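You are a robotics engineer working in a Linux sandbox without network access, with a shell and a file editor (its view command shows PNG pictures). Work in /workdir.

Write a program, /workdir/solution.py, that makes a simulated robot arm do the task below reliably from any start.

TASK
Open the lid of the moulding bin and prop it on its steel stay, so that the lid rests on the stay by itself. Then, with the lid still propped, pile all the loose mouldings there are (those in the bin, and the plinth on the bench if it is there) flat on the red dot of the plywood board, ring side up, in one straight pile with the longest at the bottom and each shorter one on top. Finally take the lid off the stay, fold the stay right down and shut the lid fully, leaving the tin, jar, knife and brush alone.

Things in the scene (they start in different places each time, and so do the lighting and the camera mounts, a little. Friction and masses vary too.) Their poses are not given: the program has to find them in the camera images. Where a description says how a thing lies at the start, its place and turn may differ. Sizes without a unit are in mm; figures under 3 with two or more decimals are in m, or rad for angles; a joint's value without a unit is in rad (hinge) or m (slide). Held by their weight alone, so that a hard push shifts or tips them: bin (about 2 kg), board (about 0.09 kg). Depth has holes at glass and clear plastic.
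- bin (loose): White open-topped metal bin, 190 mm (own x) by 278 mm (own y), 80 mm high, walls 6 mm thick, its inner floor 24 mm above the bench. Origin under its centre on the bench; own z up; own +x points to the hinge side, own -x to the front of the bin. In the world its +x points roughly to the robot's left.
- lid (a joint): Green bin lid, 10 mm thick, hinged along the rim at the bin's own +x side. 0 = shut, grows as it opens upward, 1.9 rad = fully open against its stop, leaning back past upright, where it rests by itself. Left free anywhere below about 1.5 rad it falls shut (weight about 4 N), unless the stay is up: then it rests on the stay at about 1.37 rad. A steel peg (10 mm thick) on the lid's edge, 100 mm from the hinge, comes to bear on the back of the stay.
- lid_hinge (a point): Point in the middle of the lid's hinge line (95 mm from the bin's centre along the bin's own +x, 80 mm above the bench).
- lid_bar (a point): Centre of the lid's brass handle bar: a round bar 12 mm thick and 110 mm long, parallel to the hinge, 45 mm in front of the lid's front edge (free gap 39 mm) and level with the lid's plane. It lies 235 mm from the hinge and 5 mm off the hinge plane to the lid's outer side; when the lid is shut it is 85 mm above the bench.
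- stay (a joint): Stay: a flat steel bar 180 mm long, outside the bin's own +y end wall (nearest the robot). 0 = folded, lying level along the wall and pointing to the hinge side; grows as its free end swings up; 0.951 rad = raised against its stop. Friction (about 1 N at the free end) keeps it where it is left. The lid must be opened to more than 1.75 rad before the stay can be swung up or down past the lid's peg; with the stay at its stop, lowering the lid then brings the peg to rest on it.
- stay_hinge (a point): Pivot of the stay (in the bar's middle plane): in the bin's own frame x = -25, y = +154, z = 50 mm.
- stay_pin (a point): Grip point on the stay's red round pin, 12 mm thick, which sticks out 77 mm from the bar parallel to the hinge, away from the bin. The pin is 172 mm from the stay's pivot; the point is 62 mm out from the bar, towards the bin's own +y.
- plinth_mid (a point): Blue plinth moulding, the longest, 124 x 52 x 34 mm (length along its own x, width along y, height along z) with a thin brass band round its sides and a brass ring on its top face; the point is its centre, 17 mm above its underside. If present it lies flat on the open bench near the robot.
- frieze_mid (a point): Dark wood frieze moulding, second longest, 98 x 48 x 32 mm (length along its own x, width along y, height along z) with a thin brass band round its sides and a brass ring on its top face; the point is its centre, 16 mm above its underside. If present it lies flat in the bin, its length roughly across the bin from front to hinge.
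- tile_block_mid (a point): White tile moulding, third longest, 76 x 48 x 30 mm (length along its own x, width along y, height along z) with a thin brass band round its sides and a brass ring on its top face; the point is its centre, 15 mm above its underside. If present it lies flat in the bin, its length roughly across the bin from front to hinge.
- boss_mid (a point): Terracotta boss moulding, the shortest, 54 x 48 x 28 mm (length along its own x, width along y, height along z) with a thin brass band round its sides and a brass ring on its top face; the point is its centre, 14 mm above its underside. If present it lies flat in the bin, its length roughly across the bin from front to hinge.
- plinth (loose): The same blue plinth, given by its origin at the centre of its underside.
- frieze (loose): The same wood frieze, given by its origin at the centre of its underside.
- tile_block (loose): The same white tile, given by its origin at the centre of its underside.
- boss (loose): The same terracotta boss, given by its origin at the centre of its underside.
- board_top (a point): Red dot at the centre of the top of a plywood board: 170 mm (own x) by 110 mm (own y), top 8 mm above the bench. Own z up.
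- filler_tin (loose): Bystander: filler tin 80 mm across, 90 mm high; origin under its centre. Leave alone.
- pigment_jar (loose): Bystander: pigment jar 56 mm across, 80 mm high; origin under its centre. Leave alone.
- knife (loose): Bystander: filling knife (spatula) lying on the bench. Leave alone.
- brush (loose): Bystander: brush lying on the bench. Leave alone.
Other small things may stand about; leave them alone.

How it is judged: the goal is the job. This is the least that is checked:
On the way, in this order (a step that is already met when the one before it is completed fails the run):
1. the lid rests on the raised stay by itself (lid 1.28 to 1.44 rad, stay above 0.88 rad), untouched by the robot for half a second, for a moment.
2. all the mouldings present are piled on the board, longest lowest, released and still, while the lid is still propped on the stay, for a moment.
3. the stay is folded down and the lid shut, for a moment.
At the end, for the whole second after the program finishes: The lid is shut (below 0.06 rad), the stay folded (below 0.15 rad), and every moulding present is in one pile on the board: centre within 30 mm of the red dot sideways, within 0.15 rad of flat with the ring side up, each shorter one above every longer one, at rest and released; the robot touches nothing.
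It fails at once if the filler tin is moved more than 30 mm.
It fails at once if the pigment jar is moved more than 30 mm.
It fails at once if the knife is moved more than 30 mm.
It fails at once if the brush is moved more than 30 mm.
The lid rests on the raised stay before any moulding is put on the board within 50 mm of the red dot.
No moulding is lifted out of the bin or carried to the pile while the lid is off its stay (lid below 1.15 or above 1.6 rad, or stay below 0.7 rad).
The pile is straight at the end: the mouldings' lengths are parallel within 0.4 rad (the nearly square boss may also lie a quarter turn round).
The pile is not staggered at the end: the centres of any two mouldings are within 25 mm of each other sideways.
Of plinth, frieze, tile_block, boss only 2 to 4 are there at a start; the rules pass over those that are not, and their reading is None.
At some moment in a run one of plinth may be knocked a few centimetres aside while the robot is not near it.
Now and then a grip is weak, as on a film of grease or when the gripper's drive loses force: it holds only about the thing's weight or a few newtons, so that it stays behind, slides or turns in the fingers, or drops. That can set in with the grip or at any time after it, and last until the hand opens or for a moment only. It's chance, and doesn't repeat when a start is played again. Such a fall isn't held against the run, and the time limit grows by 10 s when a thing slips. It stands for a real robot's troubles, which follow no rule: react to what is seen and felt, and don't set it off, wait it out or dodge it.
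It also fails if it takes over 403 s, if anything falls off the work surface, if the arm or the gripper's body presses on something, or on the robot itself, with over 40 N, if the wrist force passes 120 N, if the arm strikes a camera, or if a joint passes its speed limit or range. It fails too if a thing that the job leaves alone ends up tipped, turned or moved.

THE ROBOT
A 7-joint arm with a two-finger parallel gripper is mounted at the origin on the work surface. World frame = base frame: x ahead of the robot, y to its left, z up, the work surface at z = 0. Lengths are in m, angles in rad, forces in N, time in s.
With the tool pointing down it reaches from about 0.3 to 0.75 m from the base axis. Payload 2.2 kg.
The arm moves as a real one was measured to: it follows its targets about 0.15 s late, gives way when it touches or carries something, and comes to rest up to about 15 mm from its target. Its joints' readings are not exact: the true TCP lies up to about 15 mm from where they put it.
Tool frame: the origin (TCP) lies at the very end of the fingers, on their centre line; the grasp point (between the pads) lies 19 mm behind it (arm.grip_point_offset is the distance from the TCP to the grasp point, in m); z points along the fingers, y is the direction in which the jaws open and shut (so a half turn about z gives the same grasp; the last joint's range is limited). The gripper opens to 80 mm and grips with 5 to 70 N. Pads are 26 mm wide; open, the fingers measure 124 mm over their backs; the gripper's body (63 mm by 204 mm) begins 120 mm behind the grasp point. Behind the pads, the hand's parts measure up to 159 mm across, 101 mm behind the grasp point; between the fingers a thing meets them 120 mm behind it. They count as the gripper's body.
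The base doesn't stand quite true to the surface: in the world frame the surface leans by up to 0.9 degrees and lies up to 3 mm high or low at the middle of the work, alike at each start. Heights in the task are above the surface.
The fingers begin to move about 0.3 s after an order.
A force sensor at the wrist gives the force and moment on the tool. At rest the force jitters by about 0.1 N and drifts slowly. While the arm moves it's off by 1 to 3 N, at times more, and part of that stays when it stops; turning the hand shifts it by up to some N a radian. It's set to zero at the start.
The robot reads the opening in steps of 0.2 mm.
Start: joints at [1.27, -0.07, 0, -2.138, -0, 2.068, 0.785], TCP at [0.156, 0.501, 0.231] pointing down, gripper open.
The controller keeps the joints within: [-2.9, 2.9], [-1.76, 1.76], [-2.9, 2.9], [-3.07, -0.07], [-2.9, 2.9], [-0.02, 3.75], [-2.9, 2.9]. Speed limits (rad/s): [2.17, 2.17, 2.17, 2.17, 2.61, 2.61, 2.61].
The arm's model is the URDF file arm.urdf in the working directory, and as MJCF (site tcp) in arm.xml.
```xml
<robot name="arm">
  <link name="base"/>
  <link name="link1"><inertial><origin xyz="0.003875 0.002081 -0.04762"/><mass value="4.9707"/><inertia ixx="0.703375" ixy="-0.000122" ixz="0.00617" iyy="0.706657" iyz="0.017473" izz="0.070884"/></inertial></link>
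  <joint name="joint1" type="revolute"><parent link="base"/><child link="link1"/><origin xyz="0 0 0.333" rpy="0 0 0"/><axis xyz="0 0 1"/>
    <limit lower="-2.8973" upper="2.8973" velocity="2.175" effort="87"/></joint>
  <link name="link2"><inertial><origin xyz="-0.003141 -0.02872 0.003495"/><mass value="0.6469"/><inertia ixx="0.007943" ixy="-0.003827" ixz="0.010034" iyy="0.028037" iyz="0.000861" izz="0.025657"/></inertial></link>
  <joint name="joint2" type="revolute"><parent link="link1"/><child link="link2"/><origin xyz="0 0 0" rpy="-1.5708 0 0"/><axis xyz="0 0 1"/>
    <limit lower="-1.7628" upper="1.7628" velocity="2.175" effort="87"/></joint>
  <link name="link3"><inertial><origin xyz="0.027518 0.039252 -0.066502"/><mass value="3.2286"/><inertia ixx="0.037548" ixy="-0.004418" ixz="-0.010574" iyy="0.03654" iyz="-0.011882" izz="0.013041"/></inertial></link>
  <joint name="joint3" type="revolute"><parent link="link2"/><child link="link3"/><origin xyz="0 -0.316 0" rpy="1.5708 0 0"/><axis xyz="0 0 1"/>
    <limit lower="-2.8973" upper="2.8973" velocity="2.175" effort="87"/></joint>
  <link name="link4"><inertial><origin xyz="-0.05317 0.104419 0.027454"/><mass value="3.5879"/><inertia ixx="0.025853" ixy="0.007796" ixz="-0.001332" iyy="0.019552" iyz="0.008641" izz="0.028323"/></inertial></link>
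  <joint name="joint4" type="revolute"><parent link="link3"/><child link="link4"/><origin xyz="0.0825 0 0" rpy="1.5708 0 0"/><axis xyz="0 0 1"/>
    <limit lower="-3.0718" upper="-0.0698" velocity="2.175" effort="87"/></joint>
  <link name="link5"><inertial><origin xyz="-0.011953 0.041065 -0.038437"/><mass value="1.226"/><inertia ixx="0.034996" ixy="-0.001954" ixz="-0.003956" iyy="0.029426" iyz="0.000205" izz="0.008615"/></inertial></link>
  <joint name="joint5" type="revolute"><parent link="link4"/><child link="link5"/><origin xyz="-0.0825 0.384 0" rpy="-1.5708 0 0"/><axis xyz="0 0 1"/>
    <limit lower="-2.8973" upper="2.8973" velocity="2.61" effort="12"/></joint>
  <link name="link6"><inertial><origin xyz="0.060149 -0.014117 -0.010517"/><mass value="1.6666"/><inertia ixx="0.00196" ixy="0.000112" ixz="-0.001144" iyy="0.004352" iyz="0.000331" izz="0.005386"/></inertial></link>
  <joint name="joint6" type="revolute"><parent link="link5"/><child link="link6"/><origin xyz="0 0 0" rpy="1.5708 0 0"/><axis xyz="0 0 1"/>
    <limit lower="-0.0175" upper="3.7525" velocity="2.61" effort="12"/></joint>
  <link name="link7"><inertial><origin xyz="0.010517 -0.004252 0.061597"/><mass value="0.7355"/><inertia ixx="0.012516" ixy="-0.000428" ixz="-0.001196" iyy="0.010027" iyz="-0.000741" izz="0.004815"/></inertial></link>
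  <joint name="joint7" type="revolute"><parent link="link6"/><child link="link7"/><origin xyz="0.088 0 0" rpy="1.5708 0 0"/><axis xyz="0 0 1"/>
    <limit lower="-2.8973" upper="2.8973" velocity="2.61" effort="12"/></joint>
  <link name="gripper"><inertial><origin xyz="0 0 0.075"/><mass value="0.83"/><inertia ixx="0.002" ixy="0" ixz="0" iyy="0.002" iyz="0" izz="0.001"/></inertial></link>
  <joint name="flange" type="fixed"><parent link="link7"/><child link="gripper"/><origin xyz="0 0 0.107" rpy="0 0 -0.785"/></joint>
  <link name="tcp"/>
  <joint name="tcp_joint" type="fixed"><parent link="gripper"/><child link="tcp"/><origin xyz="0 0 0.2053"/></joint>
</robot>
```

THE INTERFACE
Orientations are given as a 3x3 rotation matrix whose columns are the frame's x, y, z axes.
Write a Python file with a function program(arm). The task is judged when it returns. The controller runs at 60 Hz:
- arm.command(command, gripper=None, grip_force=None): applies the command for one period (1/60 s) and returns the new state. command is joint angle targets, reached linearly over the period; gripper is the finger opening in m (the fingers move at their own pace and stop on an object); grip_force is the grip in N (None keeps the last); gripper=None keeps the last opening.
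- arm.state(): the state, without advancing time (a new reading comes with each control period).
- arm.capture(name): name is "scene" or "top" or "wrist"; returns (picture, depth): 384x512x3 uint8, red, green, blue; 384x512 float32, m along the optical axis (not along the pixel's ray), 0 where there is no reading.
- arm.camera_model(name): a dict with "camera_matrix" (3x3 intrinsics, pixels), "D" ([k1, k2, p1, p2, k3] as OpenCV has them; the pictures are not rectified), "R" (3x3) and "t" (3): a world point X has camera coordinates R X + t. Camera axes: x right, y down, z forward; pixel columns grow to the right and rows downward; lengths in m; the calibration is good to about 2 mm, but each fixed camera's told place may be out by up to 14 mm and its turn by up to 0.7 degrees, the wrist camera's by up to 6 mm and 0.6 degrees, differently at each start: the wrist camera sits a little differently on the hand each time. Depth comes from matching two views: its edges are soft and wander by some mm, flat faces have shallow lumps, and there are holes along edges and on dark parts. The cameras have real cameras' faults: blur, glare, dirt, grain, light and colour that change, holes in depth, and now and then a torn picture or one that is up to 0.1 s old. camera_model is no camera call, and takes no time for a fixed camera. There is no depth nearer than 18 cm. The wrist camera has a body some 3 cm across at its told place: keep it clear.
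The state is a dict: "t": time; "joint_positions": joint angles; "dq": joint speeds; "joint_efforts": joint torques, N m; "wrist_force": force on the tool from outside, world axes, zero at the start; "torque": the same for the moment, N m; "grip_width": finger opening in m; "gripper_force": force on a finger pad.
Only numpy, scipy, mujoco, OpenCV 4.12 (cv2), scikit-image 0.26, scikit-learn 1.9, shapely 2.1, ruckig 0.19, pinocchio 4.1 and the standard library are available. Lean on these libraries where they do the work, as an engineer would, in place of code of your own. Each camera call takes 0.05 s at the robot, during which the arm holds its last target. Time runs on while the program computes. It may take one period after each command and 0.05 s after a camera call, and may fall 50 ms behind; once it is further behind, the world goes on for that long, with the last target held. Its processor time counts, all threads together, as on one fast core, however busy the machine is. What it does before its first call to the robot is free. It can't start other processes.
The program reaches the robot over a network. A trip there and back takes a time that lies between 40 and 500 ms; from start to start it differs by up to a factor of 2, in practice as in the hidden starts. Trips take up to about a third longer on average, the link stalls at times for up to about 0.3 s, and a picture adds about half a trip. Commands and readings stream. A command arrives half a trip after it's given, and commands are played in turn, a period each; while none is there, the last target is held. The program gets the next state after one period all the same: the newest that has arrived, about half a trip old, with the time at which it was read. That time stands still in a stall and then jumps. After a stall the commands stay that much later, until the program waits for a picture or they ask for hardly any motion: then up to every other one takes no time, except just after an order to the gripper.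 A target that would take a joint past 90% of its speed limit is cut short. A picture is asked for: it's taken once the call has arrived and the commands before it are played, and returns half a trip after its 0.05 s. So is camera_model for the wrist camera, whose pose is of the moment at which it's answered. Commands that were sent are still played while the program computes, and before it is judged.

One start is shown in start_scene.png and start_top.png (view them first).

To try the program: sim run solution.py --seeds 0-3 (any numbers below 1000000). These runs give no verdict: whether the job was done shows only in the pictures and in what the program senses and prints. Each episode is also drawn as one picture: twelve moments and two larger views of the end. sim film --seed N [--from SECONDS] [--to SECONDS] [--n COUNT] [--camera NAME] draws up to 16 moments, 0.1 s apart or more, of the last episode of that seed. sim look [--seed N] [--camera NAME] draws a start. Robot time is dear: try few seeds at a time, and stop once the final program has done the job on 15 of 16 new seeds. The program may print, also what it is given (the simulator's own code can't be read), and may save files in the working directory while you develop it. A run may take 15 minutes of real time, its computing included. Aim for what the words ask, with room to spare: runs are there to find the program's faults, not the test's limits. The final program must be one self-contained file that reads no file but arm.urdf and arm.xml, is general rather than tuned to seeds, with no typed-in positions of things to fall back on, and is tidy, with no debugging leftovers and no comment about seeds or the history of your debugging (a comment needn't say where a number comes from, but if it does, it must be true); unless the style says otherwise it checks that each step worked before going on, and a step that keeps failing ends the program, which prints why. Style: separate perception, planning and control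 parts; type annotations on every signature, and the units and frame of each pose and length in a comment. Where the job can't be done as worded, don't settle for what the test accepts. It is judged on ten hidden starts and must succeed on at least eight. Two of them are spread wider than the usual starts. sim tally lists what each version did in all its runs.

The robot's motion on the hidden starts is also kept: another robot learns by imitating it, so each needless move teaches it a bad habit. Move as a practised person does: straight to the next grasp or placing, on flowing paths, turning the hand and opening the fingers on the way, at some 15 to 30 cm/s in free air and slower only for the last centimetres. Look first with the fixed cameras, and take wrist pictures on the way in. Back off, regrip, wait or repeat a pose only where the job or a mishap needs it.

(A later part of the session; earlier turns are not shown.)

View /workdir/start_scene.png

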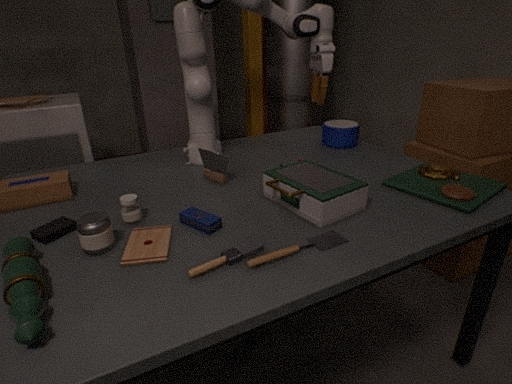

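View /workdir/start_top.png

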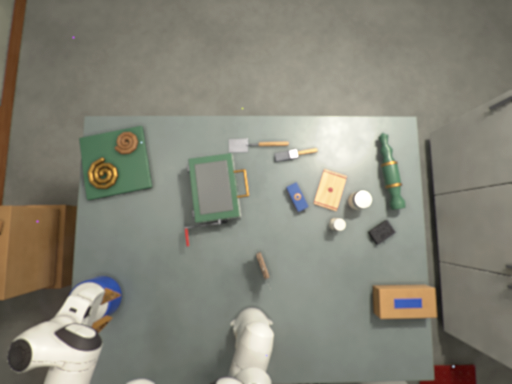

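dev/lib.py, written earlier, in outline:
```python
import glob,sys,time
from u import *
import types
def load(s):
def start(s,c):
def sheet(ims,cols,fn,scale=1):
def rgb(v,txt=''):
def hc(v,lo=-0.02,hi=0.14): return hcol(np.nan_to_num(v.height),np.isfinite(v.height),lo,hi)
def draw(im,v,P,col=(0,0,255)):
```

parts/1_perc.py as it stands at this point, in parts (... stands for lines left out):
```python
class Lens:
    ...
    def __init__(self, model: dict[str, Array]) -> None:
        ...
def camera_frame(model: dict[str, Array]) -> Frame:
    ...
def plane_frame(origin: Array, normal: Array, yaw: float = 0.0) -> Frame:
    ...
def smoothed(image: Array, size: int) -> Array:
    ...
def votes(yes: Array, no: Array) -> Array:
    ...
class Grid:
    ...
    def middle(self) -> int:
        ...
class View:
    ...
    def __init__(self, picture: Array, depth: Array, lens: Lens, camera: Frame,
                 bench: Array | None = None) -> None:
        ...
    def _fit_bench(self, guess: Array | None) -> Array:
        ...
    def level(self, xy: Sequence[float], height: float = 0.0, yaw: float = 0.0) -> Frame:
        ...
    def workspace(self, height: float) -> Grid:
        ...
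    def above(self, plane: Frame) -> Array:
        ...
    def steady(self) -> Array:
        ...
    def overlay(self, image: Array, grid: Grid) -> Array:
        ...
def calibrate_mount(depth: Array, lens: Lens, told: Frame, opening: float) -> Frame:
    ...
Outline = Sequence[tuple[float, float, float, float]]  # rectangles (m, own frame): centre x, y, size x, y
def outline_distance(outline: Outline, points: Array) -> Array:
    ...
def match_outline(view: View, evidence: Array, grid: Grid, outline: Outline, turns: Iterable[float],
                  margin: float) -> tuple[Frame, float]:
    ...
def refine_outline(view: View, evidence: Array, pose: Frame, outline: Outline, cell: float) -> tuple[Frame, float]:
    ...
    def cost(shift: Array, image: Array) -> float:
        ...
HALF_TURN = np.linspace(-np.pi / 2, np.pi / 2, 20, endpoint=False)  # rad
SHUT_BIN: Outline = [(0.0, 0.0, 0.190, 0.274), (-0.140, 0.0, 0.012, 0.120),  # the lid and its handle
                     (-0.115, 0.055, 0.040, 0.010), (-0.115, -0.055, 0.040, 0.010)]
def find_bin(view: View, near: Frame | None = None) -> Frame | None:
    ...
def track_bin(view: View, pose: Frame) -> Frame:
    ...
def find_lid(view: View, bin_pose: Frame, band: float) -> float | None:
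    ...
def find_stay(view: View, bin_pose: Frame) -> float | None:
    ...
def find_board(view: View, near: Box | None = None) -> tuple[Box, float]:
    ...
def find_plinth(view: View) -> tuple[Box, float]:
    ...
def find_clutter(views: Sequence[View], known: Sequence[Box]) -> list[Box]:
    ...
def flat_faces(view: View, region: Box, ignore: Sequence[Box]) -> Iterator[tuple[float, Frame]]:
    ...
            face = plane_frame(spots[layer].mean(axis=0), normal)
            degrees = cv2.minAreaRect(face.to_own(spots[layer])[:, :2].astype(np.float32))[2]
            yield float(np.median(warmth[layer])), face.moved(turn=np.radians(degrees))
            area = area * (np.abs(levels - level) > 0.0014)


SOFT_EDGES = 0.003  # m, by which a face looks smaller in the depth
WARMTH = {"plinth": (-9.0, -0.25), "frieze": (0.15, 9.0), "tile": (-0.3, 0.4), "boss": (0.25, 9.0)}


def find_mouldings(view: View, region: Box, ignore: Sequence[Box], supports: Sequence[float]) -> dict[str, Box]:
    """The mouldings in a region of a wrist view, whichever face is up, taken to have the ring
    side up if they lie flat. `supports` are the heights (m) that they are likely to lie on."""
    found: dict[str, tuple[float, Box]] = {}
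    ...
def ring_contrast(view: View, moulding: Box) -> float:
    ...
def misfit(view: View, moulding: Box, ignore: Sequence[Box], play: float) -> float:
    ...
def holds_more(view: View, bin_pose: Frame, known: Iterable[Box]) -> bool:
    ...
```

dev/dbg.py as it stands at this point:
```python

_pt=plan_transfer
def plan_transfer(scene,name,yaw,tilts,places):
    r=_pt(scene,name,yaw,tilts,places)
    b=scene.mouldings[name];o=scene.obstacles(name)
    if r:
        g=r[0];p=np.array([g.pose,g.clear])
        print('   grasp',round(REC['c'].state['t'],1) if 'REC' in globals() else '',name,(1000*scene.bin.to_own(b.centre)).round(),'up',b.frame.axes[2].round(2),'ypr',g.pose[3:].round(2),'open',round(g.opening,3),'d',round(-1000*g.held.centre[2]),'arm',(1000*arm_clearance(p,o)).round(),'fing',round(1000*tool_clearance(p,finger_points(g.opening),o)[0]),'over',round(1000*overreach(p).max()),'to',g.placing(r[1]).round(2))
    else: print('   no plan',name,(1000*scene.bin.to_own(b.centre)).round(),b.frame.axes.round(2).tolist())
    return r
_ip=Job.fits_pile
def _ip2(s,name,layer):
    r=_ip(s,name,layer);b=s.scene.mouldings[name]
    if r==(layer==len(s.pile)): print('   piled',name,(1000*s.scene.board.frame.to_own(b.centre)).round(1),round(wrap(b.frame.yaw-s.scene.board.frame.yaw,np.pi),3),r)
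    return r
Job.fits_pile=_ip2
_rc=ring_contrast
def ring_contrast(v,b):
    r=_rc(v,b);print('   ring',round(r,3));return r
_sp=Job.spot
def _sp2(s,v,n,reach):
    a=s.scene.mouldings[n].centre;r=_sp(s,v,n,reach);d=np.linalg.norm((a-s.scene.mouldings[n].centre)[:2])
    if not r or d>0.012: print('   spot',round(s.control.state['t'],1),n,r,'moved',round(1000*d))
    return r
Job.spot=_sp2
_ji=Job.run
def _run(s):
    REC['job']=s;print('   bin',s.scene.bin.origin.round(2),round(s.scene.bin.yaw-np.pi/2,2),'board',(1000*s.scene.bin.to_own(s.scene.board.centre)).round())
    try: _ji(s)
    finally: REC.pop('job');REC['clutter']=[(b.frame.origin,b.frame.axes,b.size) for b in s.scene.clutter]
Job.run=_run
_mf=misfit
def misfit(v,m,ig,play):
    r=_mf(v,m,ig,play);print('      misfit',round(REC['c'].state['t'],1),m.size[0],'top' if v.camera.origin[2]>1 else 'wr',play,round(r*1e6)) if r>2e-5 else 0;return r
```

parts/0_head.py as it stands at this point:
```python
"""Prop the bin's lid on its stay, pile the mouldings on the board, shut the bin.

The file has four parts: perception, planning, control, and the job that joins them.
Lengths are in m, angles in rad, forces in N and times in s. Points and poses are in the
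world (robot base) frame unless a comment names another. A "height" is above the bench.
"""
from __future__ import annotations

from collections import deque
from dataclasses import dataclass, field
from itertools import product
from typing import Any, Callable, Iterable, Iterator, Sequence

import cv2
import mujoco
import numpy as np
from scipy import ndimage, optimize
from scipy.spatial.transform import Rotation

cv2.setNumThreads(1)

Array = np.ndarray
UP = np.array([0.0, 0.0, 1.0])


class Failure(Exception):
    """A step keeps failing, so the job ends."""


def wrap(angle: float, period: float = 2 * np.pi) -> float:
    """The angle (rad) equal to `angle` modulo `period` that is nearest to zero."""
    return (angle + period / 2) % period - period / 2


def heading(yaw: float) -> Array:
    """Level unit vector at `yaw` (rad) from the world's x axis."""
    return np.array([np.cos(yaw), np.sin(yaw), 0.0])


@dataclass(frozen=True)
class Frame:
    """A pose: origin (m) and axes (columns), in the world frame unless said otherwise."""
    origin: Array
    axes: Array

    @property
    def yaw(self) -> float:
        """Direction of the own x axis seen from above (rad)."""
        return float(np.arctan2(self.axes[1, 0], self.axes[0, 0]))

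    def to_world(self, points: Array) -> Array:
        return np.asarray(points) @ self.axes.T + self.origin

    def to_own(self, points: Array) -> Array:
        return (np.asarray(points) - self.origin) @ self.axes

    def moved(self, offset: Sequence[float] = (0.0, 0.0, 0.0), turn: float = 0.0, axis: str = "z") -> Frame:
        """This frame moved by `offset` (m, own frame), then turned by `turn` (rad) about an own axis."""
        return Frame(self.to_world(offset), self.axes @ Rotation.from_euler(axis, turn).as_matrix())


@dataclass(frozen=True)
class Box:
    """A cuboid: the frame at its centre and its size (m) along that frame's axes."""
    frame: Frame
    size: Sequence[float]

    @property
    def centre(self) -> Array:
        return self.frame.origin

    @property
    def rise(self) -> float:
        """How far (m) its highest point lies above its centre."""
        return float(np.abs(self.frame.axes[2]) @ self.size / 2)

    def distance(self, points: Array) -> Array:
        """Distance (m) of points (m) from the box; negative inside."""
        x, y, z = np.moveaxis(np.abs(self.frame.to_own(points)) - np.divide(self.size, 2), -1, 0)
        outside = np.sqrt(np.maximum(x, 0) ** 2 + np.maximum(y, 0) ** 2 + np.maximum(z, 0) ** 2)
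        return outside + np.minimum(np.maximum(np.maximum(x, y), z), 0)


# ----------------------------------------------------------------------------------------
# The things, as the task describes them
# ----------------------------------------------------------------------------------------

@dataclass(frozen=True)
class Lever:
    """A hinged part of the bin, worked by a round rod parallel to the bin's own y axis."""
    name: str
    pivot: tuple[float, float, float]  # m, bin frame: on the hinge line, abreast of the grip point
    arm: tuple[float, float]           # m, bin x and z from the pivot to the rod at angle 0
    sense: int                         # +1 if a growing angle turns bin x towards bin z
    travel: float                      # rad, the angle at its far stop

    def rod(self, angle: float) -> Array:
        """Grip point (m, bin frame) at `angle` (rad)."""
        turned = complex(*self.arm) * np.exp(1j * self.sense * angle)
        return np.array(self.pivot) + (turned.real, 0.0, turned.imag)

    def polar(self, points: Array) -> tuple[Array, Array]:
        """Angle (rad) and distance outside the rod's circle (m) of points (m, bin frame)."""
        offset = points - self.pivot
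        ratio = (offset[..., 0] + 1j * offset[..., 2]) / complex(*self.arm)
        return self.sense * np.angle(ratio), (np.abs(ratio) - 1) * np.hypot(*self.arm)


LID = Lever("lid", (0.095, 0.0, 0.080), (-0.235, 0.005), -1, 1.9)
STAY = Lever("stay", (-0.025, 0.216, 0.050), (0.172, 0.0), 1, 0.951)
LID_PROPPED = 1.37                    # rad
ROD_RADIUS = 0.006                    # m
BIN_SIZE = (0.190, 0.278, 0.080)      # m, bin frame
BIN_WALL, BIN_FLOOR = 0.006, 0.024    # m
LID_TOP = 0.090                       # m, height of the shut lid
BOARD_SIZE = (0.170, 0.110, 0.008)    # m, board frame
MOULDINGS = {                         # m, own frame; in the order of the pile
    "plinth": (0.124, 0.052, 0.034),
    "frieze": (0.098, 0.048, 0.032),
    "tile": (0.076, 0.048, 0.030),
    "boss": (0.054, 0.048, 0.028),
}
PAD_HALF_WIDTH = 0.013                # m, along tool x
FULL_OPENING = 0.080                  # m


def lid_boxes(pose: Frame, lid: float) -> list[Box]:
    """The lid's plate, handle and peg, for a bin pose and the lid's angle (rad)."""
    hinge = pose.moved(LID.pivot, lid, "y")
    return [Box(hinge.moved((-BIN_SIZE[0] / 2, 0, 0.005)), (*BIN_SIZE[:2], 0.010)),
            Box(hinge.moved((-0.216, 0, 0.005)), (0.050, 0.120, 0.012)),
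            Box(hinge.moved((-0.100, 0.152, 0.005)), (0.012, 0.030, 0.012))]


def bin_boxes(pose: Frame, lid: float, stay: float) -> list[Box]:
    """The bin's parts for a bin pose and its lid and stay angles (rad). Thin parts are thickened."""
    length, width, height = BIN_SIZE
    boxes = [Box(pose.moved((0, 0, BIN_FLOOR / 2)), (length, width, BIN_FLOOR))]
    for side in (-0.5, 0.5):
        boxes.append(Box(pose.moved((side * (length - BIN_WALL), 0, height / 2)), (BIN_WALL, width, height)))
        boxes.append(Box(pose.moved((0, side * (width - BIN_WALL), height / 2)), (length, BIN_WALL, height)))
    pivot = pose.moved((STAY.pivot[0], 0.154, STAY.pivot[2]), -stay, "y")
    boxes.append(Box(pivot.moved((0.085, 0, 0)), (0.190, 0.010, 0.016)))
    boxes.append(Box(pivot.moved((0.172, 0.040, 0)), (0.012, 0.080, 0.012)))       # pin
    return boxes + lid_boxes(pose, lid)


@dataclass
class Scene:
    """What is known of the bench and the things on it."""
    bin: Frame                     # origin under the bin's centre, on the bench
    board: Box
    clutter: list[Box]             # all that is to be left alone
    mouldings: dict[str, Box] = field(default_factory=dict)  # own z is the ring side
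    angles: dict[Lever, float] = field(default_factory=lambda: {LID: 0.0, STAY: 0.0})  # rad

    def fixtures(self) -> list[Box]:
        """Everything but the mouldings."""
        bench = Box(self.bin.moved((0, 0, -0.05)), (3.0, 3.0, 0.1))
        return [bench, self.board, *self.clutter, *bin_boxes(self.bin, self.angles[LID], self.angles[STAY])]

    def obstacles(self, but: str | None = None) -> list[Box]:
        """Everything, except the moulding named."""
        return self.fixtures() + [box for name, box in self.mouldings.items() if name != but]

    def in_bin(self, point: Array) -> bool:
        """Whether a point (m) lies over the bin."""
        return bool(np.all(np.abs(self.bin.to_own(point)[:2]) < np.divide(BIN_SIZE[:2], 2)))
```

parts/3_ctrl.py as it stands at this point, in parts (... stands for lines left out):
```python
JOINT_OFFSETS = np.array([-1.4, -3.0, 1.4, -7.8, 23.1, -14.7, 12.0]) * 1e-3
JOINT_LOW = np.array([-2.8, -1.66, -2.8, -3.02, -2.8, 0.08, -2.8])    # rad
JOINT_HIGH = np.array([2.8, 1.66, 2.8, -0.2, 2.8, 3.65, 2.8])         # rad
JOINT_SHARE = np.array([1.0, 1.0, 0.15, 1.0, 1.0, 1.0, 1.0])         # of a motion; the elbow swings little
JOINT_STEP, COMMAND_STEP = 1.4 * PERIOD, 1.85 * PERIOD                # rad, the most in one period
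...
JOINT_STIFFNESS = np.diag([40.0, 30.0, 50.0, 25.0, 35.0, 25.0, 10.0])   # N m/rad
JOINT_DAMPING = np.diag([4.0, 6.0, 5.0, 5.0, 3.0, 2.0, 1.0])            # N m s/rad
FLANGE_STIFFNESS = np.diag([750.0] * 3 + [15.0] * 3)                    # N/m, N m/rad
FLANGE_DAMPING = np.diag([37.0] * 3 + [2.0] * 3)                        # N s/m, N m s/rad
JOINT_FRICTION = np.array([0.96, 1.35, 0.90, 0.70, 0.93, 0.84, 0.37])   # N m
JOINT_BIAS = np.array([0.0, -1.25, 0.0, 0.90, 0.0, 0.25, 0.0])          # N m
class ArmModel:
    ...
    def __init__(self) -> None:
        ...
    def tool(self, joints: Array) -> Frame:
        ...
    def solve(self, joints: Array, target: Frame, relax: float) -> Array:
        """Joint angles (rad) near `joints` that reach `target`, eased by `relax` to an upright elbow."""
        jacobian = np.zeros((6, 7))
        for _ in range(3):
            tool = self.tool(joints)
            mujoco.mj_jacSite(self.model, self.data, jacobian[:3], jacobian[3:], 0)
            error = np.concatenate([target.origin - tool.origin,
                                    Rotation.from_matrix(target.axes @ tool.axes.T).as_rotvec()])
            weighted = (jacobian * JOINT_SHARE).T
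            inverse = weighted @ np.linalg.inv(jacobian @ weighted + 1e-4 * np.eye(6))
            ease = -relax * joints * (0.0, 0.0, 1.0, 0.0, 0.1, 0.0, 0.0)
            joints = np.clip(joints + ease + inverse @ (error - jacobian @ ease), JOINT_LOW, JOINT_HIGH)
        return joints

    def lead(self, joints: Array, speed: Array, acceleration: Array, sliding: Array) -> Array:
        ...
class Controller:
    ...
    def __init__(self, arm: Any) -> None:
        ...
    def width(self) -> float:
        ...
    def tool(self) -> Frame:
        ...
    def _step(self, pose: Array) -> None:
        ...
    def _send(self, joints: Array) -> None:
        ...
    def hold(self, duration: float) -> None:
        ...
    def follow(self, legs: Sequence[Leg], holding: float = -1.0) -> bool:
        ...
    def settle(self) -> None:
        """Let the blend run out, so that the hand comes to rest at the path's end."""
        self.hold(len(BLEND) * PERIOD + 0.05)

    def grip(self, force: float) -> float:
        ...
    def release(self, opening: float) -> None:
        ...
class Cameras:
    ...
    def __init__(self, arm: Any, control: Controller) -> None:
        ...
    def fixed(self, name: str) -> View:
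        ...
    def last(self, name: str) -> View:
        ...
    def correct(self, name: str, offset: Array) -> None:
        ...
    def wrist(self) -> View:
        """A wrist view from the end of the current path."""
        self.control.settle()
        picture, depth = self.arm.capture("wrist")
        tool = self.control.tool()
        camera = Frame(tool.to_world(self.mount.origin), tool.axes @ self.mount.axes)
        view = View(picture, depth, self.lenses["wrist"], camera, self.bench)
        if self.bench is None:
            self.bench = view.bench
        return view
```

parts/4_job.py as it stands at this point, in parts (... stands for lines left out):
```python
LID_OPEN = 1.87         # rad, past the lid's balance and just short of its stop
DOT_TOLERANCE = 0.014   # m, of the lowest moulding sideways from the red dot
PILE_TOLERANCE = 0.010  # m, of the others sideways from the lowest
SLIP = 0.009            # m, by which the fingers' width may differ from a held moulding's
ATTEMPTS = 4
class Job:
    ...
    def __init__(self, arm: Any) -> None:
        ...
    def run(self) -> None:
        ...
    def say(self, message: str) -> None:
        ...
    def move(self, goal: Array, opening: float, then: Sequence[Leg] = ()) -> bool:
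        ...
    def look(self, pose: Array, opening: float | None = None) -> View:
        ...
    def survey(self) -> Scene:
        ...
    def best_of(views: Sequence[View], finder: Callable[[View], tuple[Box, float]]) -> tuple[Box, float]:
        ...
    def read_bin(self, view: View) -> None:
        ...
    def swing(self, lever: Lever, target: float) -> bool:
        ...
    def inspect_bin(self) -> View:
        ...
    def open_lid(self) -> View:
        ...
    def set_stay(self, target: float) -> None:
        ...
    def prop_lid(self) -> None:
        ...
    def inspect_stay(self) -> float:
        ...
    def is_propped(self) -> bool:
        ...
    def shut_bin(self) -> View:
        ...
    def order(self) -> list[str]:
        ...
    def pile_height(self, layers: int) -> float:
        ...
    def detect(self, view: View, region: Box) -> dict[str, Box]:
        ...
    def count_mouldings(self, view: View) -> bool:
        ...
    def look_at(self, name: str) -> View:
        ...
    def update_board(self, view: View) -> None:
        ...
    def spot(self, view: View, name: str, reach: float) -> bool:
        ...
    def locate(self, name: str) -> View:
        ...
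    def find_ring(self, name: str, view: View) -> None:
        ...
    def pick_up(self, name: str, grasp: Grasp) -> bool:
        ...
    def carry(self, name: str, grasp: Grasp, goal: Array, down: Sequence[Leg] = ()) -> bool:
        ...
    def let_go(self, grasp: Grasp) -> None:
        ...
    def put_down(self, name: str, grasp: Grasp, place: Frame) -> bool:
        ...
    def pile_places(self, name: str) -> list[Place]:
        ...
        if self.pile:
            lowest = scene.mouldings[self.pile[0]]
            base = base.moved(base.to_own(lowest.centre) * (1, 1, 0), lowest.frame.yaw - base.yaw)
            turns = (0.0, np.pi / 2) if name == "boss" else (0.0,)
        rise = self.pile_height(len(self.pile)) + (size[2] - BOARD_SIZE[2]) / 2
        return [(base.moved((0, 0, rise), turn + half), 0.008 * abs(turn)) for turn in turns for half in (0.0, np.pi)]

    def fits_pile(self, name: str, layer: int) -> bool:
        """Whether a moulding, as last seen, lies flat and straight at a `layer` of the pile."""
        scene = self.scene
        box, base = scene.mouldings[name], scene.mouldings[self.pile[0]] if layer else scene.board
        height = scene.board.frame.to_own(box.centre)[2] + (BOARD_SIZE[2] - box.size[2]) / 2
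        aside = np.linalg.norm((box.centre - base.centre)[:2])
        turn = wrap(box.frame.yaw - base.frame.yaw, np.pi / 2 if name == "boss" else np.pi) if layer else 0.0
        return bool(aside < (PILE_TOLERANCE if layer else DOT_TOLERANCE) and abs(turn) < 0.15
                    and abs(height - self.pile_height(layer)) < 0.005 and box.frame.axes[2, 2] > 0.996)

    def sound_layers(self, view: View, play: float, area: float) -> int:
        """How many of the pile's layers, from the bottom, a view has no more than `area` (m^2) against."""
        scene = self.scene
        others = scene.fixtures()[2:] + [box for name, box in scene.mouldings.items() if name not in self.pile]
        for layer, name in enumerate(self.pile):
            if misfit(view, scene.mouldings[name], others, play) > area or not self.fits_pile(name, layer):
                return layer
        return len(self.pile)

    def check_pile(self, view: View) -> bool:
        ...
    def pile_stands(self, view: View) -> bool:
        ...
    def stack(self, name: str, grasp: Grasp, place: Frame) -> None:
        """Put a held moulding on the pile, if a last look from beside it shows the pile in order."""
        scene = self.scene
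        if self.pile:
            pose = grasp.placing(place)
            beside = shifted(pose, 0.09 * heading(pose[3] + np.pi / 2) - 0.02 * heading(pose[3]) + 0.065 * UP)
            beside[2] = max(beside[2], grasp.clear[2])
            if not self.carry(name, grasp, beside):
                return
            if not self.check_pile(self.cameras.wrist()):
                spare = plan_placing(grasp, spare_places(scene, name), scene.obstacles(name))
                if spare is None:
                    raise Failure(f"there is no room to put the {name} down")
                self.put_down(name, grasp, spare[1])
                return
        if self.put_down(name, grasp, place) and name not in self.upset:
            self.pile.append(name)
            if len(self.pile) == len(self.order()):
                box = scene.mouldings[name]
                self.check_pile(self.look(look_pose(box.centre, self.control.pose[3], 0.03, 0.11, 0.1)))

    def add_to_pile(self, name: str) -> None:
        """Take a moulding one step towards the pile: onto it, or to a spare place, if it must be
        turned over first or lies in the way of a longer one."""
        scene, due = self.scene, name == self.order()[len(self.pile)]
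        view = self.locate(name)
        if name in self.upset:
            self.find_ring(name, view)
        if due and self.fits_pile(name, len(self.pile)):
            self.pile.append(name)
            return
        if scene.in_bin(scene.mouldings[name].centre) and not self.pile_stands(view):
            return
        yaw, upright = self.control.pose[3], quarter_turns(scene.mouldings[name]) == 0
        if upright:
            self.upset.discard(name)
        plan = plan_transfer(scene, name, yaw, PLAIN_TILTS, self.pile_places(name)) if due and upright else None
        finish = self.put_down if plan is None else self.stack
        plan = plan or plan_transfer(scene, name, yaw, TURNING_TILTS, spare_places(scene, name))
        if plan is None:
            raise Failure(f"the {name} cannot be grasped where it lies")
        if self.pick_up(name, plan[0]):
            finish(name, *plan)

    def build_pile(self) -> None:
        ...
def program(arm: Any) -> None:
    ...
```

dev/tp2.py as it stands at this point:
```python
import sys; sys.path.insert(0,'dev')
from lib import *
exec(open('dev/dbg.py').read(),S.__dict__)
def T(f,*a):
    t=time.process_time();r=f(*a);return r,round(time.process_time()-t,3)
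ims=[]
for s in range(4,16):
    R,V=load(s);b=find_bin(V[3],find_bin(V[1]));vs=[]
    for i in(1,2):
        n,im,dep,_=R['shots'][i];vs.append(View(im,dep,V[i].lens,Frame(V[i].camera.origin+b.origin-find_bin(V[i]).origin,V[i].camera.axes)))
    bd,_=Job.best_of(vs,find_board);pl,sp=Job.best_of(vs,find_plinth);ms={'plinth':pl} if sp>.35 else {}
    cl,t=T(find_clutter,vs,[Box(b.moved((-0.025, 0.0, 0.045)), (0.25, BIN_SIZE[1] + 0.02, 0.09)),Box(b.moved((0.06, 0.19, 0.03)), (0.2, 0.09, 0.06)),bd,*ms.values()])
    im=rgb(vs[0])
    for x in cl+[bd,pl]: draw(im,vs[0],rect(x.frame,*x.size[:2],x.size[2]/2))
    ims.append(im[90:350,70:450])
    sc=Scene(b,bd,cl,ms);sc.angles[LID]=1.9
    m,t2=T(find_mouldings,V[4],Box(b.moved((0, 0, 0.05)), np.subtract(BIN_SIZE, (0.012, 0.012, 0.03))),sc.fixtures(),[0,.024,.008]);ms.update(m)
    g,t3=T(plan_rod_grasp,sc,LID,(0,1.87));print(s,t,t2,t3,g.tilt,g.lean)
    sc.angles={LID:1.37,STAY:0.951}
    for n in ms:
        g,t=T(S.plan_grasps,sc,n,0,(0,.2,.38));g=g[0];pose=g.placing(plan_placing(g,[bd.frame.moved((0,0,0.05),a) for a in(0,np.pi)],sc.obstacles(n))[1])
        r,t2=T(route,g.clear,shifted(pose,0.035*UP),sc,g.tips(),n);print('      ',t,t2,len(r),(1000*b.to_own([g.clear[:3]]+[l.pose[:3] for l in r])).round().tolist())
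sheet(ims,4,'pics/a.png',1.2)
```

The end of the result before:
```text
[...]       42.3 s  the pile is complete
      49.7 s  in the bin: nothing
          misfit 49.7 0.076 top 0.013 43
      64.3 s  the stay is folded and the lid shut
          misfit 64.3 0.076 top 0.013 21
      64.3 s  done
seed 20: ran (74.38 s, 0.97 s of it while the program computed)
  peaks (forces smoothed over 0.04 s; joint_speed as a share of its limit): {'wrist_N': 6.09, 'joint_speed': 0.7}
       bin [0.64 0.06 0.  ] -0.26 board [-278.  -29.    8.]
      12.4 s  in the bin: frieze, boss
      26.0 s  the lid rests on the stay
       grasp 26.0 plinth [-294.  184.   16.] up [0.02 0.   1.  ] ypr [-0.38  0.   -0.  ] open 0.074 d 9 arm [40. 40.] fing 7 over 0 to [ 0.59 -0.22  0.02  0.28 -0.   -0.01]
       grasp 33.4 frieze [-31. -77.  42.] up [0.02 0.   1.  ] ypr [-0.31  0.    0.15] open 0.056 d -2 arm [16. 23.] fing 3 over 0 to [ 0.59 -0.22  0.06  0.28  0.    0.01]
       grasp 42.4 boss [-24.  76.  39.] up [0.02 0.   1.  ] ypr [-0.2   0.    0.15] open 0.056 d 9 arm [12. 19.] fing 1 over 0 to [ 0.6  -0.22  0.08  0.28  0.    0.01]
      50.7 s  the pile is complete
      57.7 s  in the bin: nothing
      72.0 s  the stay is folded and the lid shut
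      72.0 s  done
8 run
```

```bash
cd /workdir; cp data/r18.pkl data/rf18.pkl; cp data/r17.pkl data/rf17.pkl; python3 - <<'E'
import sys; sys.path.insert(0,'dev')
from lib import *
R,V=load(17)
for i,v in enumerate(V):
    if v.name=='wrist': print(i,round(v.t,1),v.bench*1000,round(1000*v.bench@(0.68,-0.22,1),1),abs(v.st['dq']).max().round(3),v.tool.origin)
a=[i for i,v in enumerate(V) if 46<v.t<48.5][0]
ims=[rgb(V[a]),hc(V[a],-.015,.015)]
R,V=load(18)
for i in [4]+[i for i,v in enumerate(V) if 32<v.t<37]: ims+=[rgb(V[i],str(i)),hc(V[i],.02,.08)]
sheet(ims,4,'pics/a.png',0.9)
E
```

View /workdir/pics/a.png

```text
0 0.3 [-6.73   -1.0528 11.2915] 6.9 0.003 [0.1479 0.495  0.2273]
3 3.8 [-11.1164  -6.013   10.8747] 4.6 0.008 [0.491  0.0525 0.218 ]
4 11.5 [-11.0544  -3.4589  11.3268] 4.6 0.003 [0.4528 0.2849 0.3221]
5 17.3 [-12.5327  -4.7715  12.0683] 4.6 0.003 [0.3783 0.2335 0.2908]
6 24.7 [-11.4766  -5.7393   9.6019] 3.1 0.019 [ 0.4209 -0.2957  0.1498]
8 31.8 [-12.3366  -5.8329  11.8631] 4.8 0.003 [0.5282 0.0408 0.1698]
10 36.2 [-9.8128 -6.1229 10.3179] 5.0 0.003 [ 0.6435 -0.1332  0.1266]
11 40.3 [-12.3328  -5.9579  12.4757] 5.4 0.026 [0.4786 0.0543 0.1682]
13 44.8 [-9.8017 -5.4038 10.3887] 4.9 0.011 [ 0.6438 -0.1313  0.1508]
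14 48.0 [-2.9741 -7.3537  9.6845] 9.3 0.042 [ 0.6541 -0.2241  0.2025]
15 49.0 [-9.9219 -4.9409  9.5232] 3.9 0.007 [ 0.6535 -0.2219  0.2169]
16 55.4 [-9.8967 -5.0871  9.6969] 4.1 0.002 [ 0.6311 -0.2259  0.1896]
17 62.0 [-9.6805 -5.0974  9.5658] 4.1 0.009 [ 0.6182 -0.2277  0.1563]
18 63.7 [-11.4234  -5.3637  10.4677] 3.9 0.005 [ 0.4429 -0.0894  0.1493]
19 67.5 [-10.143   -5.9287  10.5857] 5.0 0.002 [ 0.6445 -0.131   0.1167]
20 71.1 [-11.0252  -5.9078   9.6625] 3.5 0.009 [ 0.4434 -0.2447  0.146 ]
21 75.0 [-9.8672 -6.8952 10.1386] 4.9 0.015 [ 0.6444 -0.1314  0.1492]
22 78.0 [-8.6061 -6.3123  9.1583] 4.7 0.01 [ 0.6506 -0.2214  0.2001]
23 84.6 [-11.4562  -3.7535  11.7651] 4.8 0.005 [0.4532 0.2851 0.3218]
25 90.3 [-12.3426  -4.5713  12.7077] 5.3 0.004 [0.3933 0.3063 0.1476]
26 98.3 [-11.1262  -4.5055  10.8738] 4.3 0.012 [0.5295 0.0033 0.2043]
```

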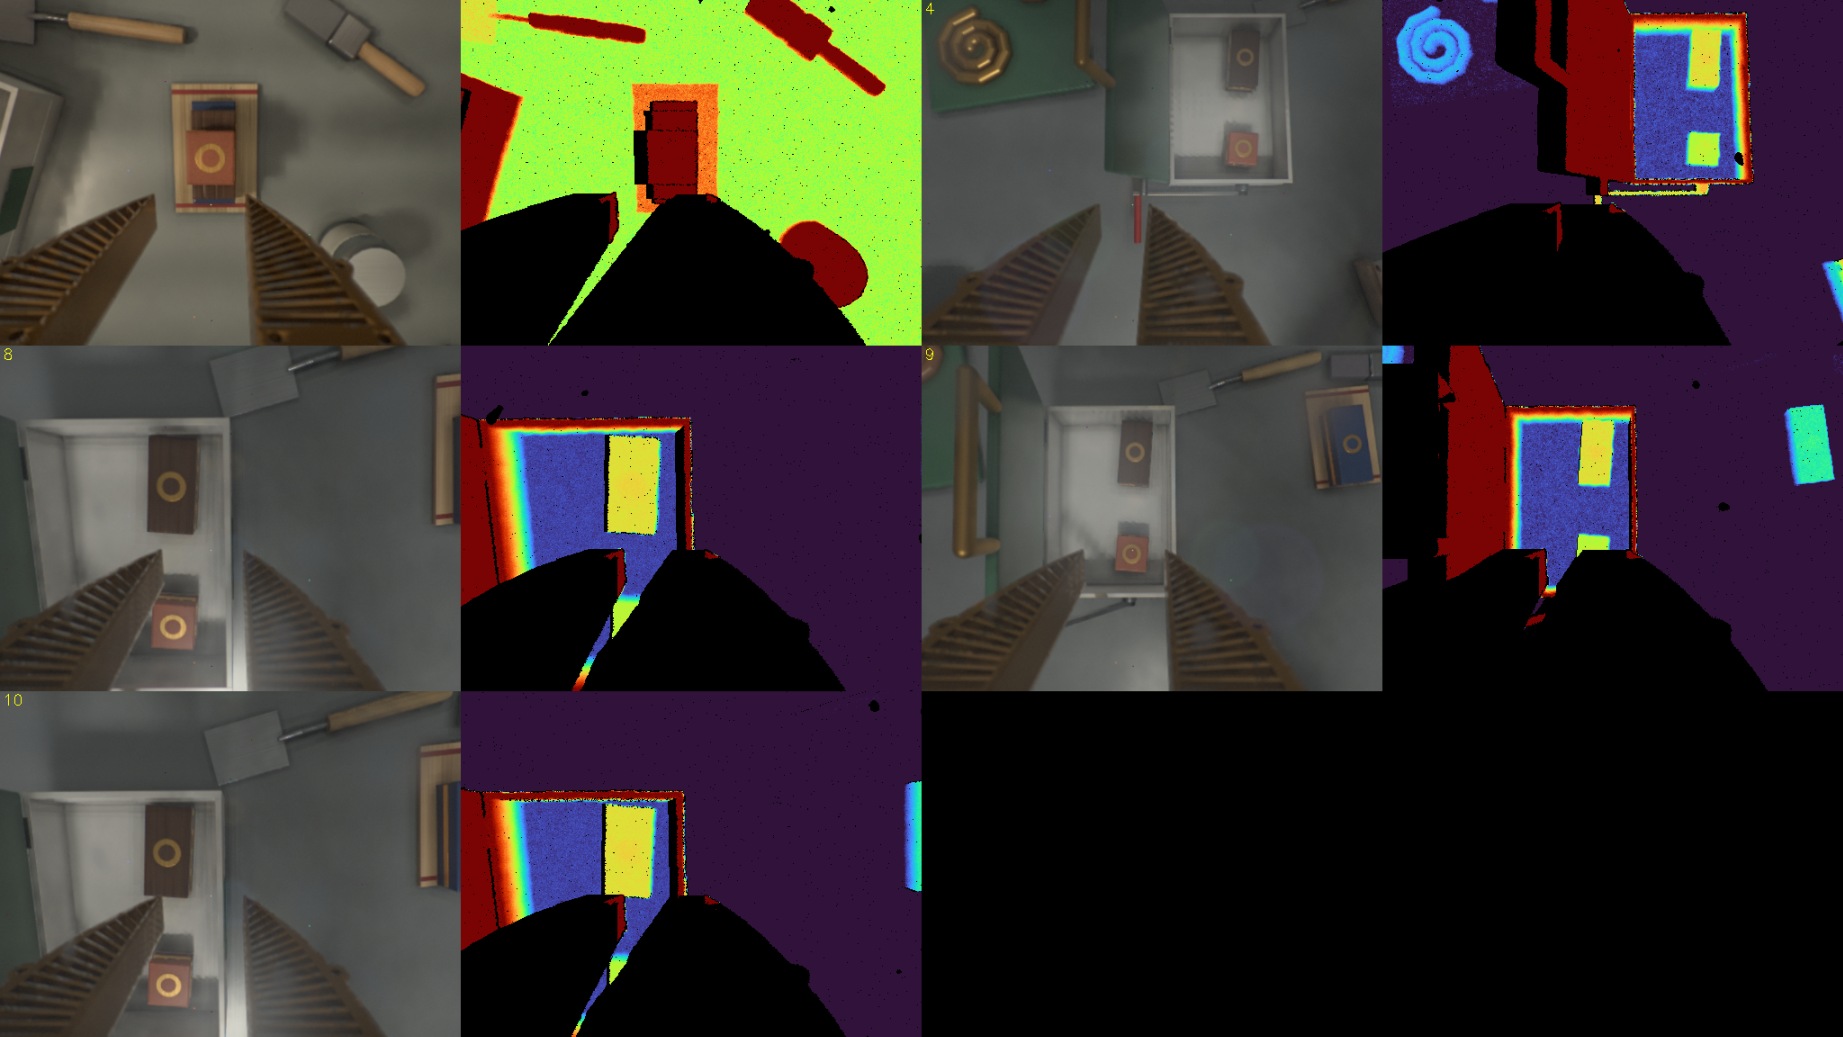

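```bash
cd /workdir; python3 - <<'E'
s=open('parts/1_perc.py').read()
a=s.index('WARMTH = {');b=s.index('def ring_contrast')
s=s[:a]+'''WARMTH = {"plinth": (-9.0, -0.1), "frieze": (0.05, 9.0), "tile": (-0.3, 0.4), "boss": (0.15, 9.0)}


def identify(view: View, face: Frame, warmth: float, supports: Sequence[float]) -> tuple[float, str, Box] | None:
    """The moulding that best explains a flat face, with a score. Its outline counts most, then
    whether it would rest on one of the `supports` (m, heights), then its colour."""
    offset = smoothed(view.above(face), 3)
    evidence = votes(np.abs(offset) < 0.0013, np.isfinite(offset))
    height = view.level(face.origin).to_own(face.origin)[2]

    def match(name: str, up: int, turns: Iterable[float]) -> tuple[float, str, int, Frame, Outline]:
        size = np.roll(MOULDINGS[name], -up - 1)  # m: the face's two sides, then the height under it
        outline = [(0.0, 0.0, size[0] - SOFT_EDGES, size[1] - SOFT_EDGES)]
        pose, score = match_outline(view, evidence, Grid(face, 0.09, 0.003), outline, turns, 0.008)
        score += 0.25 * (np.min(np.abs(height - size[2] - np.array(supports))) < 0.0013)
        score -= 0.2 * (not WARMTH[name][0] < warmth < WARMTH[name][1])
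        return score, name, up, pose, outline

    matches = sorted((match(name, up, (0.0, np.pi / 2)) for name, up in product(MOULDINGS, range(3))),
                     key=itemgetter(0), reverse=True)
    if 0.5 < matches[0][0] < 0.9:  # partly hidden, so the face's edges may not be the moulding's
        matches += [match(name, up, HALF_TURN) for _, name, up, _, _ in matches[:3]]
    score, name, up, pose, outline = max(matches, key=itemgetter(0))
    if score < 0.68:
        return None
    turns = (0.0, np.pi / 2) if abs(outline[0][2] - outline[0][3]) < 0.01 else (0.0,)  # nearly square
    pose = max((refine_outline(view, evidence, pose.moved(turn=turn), outline, 0.001) for turn in turns),
               key=itemgetter(1))[0].moved((0, 0, -MOULDINGS[name][up] / 2))
    return score, name, Box(Frame(pose.origin, np.roll(pose.axes, up + 1, axis=1)), MOULDINGS[name])


def find_mouldings(view: View, region: Box, ignore: Sequence[Box], supports: Sequence[float]) -> dict[str, Box]:
    """The mouldings in a region of a wrist view, whichever face is up, taken to have the ring
    side up if they lie flat. `supports` are the heights (m) that they are likely to lie on."""
    found = filter(None, (identify(view, face, warmth, supports) for warmth, face in flat_faces(view, region, ignore)))
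    return {name: box for _, name, box in sorted(found, key=itemgetter(0))}


'''+s[b:]
open('parts/1_perc.py','w').write(s)
s=open('parts/0_head.py').read()
s=s.replace("from typing","from operator import itemgetter\nfrom typing")
open('parts/0_head.py','w').write(s)
s=open('parts/3_ctrl.py').read()
s=s.replace("self.hold(len(BLEND) * PERIOD + 0.05)","self.hold(len(BLEND) * PERIOD + 0.1)")
s=s.replace('''        picture, depth = self.arm.capture("wrist")
        tool =''','''        for _ in range(3):
            picture, depth = self.arm.capture("wrist")
            if np.abs(self.arm.state()["dq"]).max() < 0.02:  # else the hand was still creeping
                break
        tool =''')
open('parts/3_ctrl.py','w').write(s)
s=open('parts/4_job.py').read()
s=s.replace('''            if misfit(view, scene.mouldings[name], others, play) > area or not self.fits_pile(name, layer):
                return layer''','''            box = scene.mouldings[name]
            off_dot = np.linalg.norm((box.centre - scene.board.centre)[:2]) > DOT_TOLERANCE + PILE_TOLERANCE * bool(layer)
            if off_dot or misfit(view, box, others, play) > area:
                return layer''')
s=s.replace('''    def fits_pile(self, name: str, layer: int) -> bool:
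        """Whether a moulding, as last seen, lies flat and straight at a `layer` of the pile."""
        scene = self.scene
''','''    def fits_pile(self, name: str) -> bool:
        """Whether a moulding, as just seen, already lies flat and straight on top of the pile."""
        scene, layer = self.scene, len(self.pile)
''').replace("self.fits_pile(name, len(self.pile))","self.fits_pile(name)")
open('parts/4_job.py','w').write(s)
s=open('dev/dbg.py').read()
s=s.replace("def _ip2(s,name,layer):\n    r=_ip(s,name,layer)","def _ip2(s,name):\n    r=_ip(s,name)").replace("if r==(layer==len(s.pile)):","if r:").replace("r>2e-5","r>1e-4")
open('dev/dbg.py','w').write(s)
E
cat > dev/tm.py <<'E'
import sys; sys.path.insert(0,'dev')
from lib import *
_id=S.identify;out=[]
def idn(v,f,w,s):
    r=_id(v,f,w,s)
    if r: out.append('%s%s %.2f(%.1f)'%(r[1][:2],'' if abs(r[2].frame.axes[2,2])>.9 else '-SIDE',r[0],w))
    return r
S.identify=idn
for s in sys.argv[1:]:
    R,V=load(s);b=find_bin(V[3],find_bin(V[1]));o=[];tm=0
    for i,v in enumerate(V):
        if i>3 and v.name=='wrist':
            out.clear();t=time.process_time()
            reg=Box(b.moved((0, 0, 0.05)), np.subtract(BIN_SIZE, (0.012, 0.012, 0.03))) if i==4 else Box(b.moved((-0.25,0,0)),(0.66,0.6,0.4))
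            if i==4 or v.st['grip_width']>0.054:
                find_mouldings(v,reg,bin_boxes(b,1.9,0)+[Box(Frame(*c[:2]),c[2]) for c in R['clutter']],[0,.008,.024,.042,.072,.074]);tm=max(tm,time.process_time()-t)
                o.append('%d:'%i+','.join(out))
    print(s,round(tm,2),' | '.join(o))
E
python3 dev/tm.py 3 4 5 6 7 8 9 10 12 13 14 15 16 17 f18 19 20 k8 k11
```

```text
3 0.09 4:fr 1.19(0.4),bo 1.08(0.7) | 6:pl 1.10(-0.5) | 8:pl 1.06(-0.6) | 9:fr 1.03(0.4),bo 0.75(0.7) | 10:fr 0.98(0.4) | 11:bo 1.16(0.6) | 12:bo 0.98(0.7)
4 0.08 4:ti 1.16(0.1),bo 1.15(0.7) | 6:pl 1.09(-0.5) | 8:pl 1.07(-0.5) | 9:ti 1.07(0.1),bo-SIDE 0.77(0.7) | 10:ti 0.95(0.1) | 11:bo 1.12(0.7) | 12:bo 1.02(0.7)
5 0.12 4:fr 1.06(0.5),bo 1.13(0.8) | 6:fr 1.05(0.5) | 7:fr 1.02(0.4) | 8:fr 1.06(0.5),bo 1.11(0.7) | 9:fr-SIDE 0.88(0.4),bo 0.73(0.7)
6 0.09 4:bo 1.12(0.6) | 6:pl 1.08(-0.4) | 8:pl 1.06(-0.4) | 9:bo 1.15(0.7) | 10:ti-SIDE 0.85(-0.3),bo 1.01(0.6)
7 0.07 4:ti 1.19(0.1),bo 1.03(0.6) | 6:pl 0.86(-0.5) | 8:pl 1.00(-0.5) | 9:bo 1.15(0.7),ti 1.07(0.1) | 10:ti 0.98(0.1) | 11:bo 1.12(0.7) | 12:bo 1.02(0.7)
8 0.09 4:ti 1.13(0.1) | 6:pl 1.12(-0.5) | 8:ti 1.04(0.1),pl 1.20(-0.4) | 9:ti 0.79(0.1),pl 1.06(-0.5) | 10:ti 1.06(0.1),pl 1.18(-0.3) | 13:ti 1.01(0.0)
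9 0.11 4:bo 1.08(0.6),ti 1.16(0.1) | 6:pl 1.13(-0.5) | 8:pl 1.06(-0.3) | 9:bo 1.14(0.5),pl 1.19(-0.4),ti 1.06(0.1) | 10:ti-SIDE 0.68(-0.3),ti 1.00(0.1) | 11:bo 1.12(0.5),ti-SIDE 0.70(-0.2),ti 1.19(0.1) | 12:bo 1.02(0.6)
10 0.04 4:bo 1.13(0.8) | 6:pl 1.11(-0.5) | 8:pl 1.04(-0.5) | 9:bo 1.15(0.7) | 10:bo 1.01(0.7)
12 0.09 4:bo 1.12(0.6) | 6:pl 1.10(-0.5) | 8:pl 1.06(-0.6) | 9:bo 1.15(0.7) | 10:bo 1.17(0.7) | 11:pl-SIDE 0.77(-0.6),bo 1.04(0.7)
13 0.04 4:fr 1.18(0.5) | 6:pl 1.14(-0.5) | 8:pl 1.07(-0.5) | 9:fr 1.02(0.4) | 10:fr 0.99(0.5)
14 0.09 4:ti 1.12(0.1) | 6:pl 1.12(-0.4) | 8:pl 1.08(-0.6) | 9:pl 1.20(-0.3),ti 1.04(0.1) | 10:ti 0.97(0.1)
15 0.09 4:ti 1.18(0.2) | 6:pl 1.13(-0.4) | 8:ti 1.08(0.1) | 11:pl 0.82(-0.5),ti 0.92(0.1) | 12:pl 0.89(0.0),ti 1.13(0.1) | 14:ti 1.02(0.1)
16 0.07 4:bo 1.16(0.6),ti 1.12(0.1) | 6:bo 1.13(0.7),ti 1.04(0.1) | 7:bo 1.12(0.7) | 10:bo 0.84(0.7)
17 0.14 4:fr 1.18(0.5),bo 1.11(0.8) | 6:pl 0.93(-0.5) | 8:fr 1.01(0.5),bo 0.78(0.7) | 11:bo 1.13(0.7) | 14:bo 1.06(0.7) | 15:bo 1.04(0.7) | 16:fr 1.01(0.5) | 17:pl 1.10(-0.5) | 18:fr 1.09(0.4),bo 1.22(0.8) | 20:bo 1.14(0.7) | 22:bo-SIDE 0.75(0.4),bo 1.07(0.7)
f18 0.11 4:fr 1.13(0.1),bo 1.14(0.4) | 6:pl 1.12(-0.3) | 8:fr 1.04(0.3) | 9:pl 1.16(-0.3),fr 1.14(0.1),bo-SIDE 0.70(0.4) | 10:fr 1.04(0.3) | 11:pl 1.10(-0.4) | 12:pl 1.19(-0.2),fr 1.10(0.1),bo 1.12(0.4) | 13:fr 1.05(0.3) | 14:bo-SIDE 0.91(0.2),bo 1.18(0.6) | 15:fr 1.05(0.3) | 16:pl 1.16(-0.4),ti-SIDE 0.70(0.0) | 17:fr 1.04(0.3)
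19 0.09 4:ti 1.06(0.1),bo 1.16(0.6) | 6:ti 1.07(0.1),bo 0.83(0.7) | 7:bo 1.14(0.7) | 10:bo 0.84(0.7)
20 0.1 4:fr 1.17(0.4),bo 1.13(0.7) | 6:pl 1.12(-0.5) | 8:fr 1.01(0.4),pl 1.20(-0.2) | 11:fr 0.93(0.4),bo 1.15(0.7) | 14:bo 1.07(0.7)
k8 0.12 4:ti 1.14(0.1) | 6:pl 1.12(-0.5) | 8:pl 1.06(-0.5) | 9:ti 1.06(0.1),pl 1.20(-0.4) | 10:pl 1.05(-0.5),ti 1.21(0.0) | 11:pl 1.07(-0.5),ti 1.20(0.0) | 12:pl 1.07(-0.5),ti 1.17(0.0) | 13:pl 0.93(-0.5),ti 1.16(0.0) | 14:pl 1.09(-0.5),ti 1.13(0.0) | 15:ti 1.16(0.0),pl 0.85(-0.5) | 16:ti-SIDE 1.03(0.1) | 17:ti-SIDE 1.09(0.1) | 18:ti 1.13(0.1) | 19:ti 1.01(0.0)
k11 0.27 4:ti 1.14(0.1) | 6:pl 1.11(-0.5) | 8:pl 1.05(-0.5) | 9:pl 1.11(-0.6),ti 1.10(0.1) | 10:pl 0.99(-0.5),ti-SIDE 1.06(0.1) | 11:pl 0.94(-0.6),ti-SIDE 1.09(0.1) | 12:ti-SIDE 1.13(0.1),pl 1.15(-0.5) | 13:pl 1.04(-0.6),ti 1.17(0.1) | 14:pl 1.09(-0.5),ti 1.20(0.1) | 15:pl 0.94(-0.6),ti 1.12(0.1) | 16: | 17:pl 1.14(-0.6),ti 1.13(0.1) | 18:pl 0.96(-0.6),ti 1.14(0.1) | 19:pl 1.09(-0.5),ti 1.21(0.1) | 20:pl 1.08(-0.6),ti 1.15(0.1) | 21:pl 1.06(-0.5),ti 1.20(0.1) | 22:pl 1.06(-0.6),ti 1.16(0.1)
```

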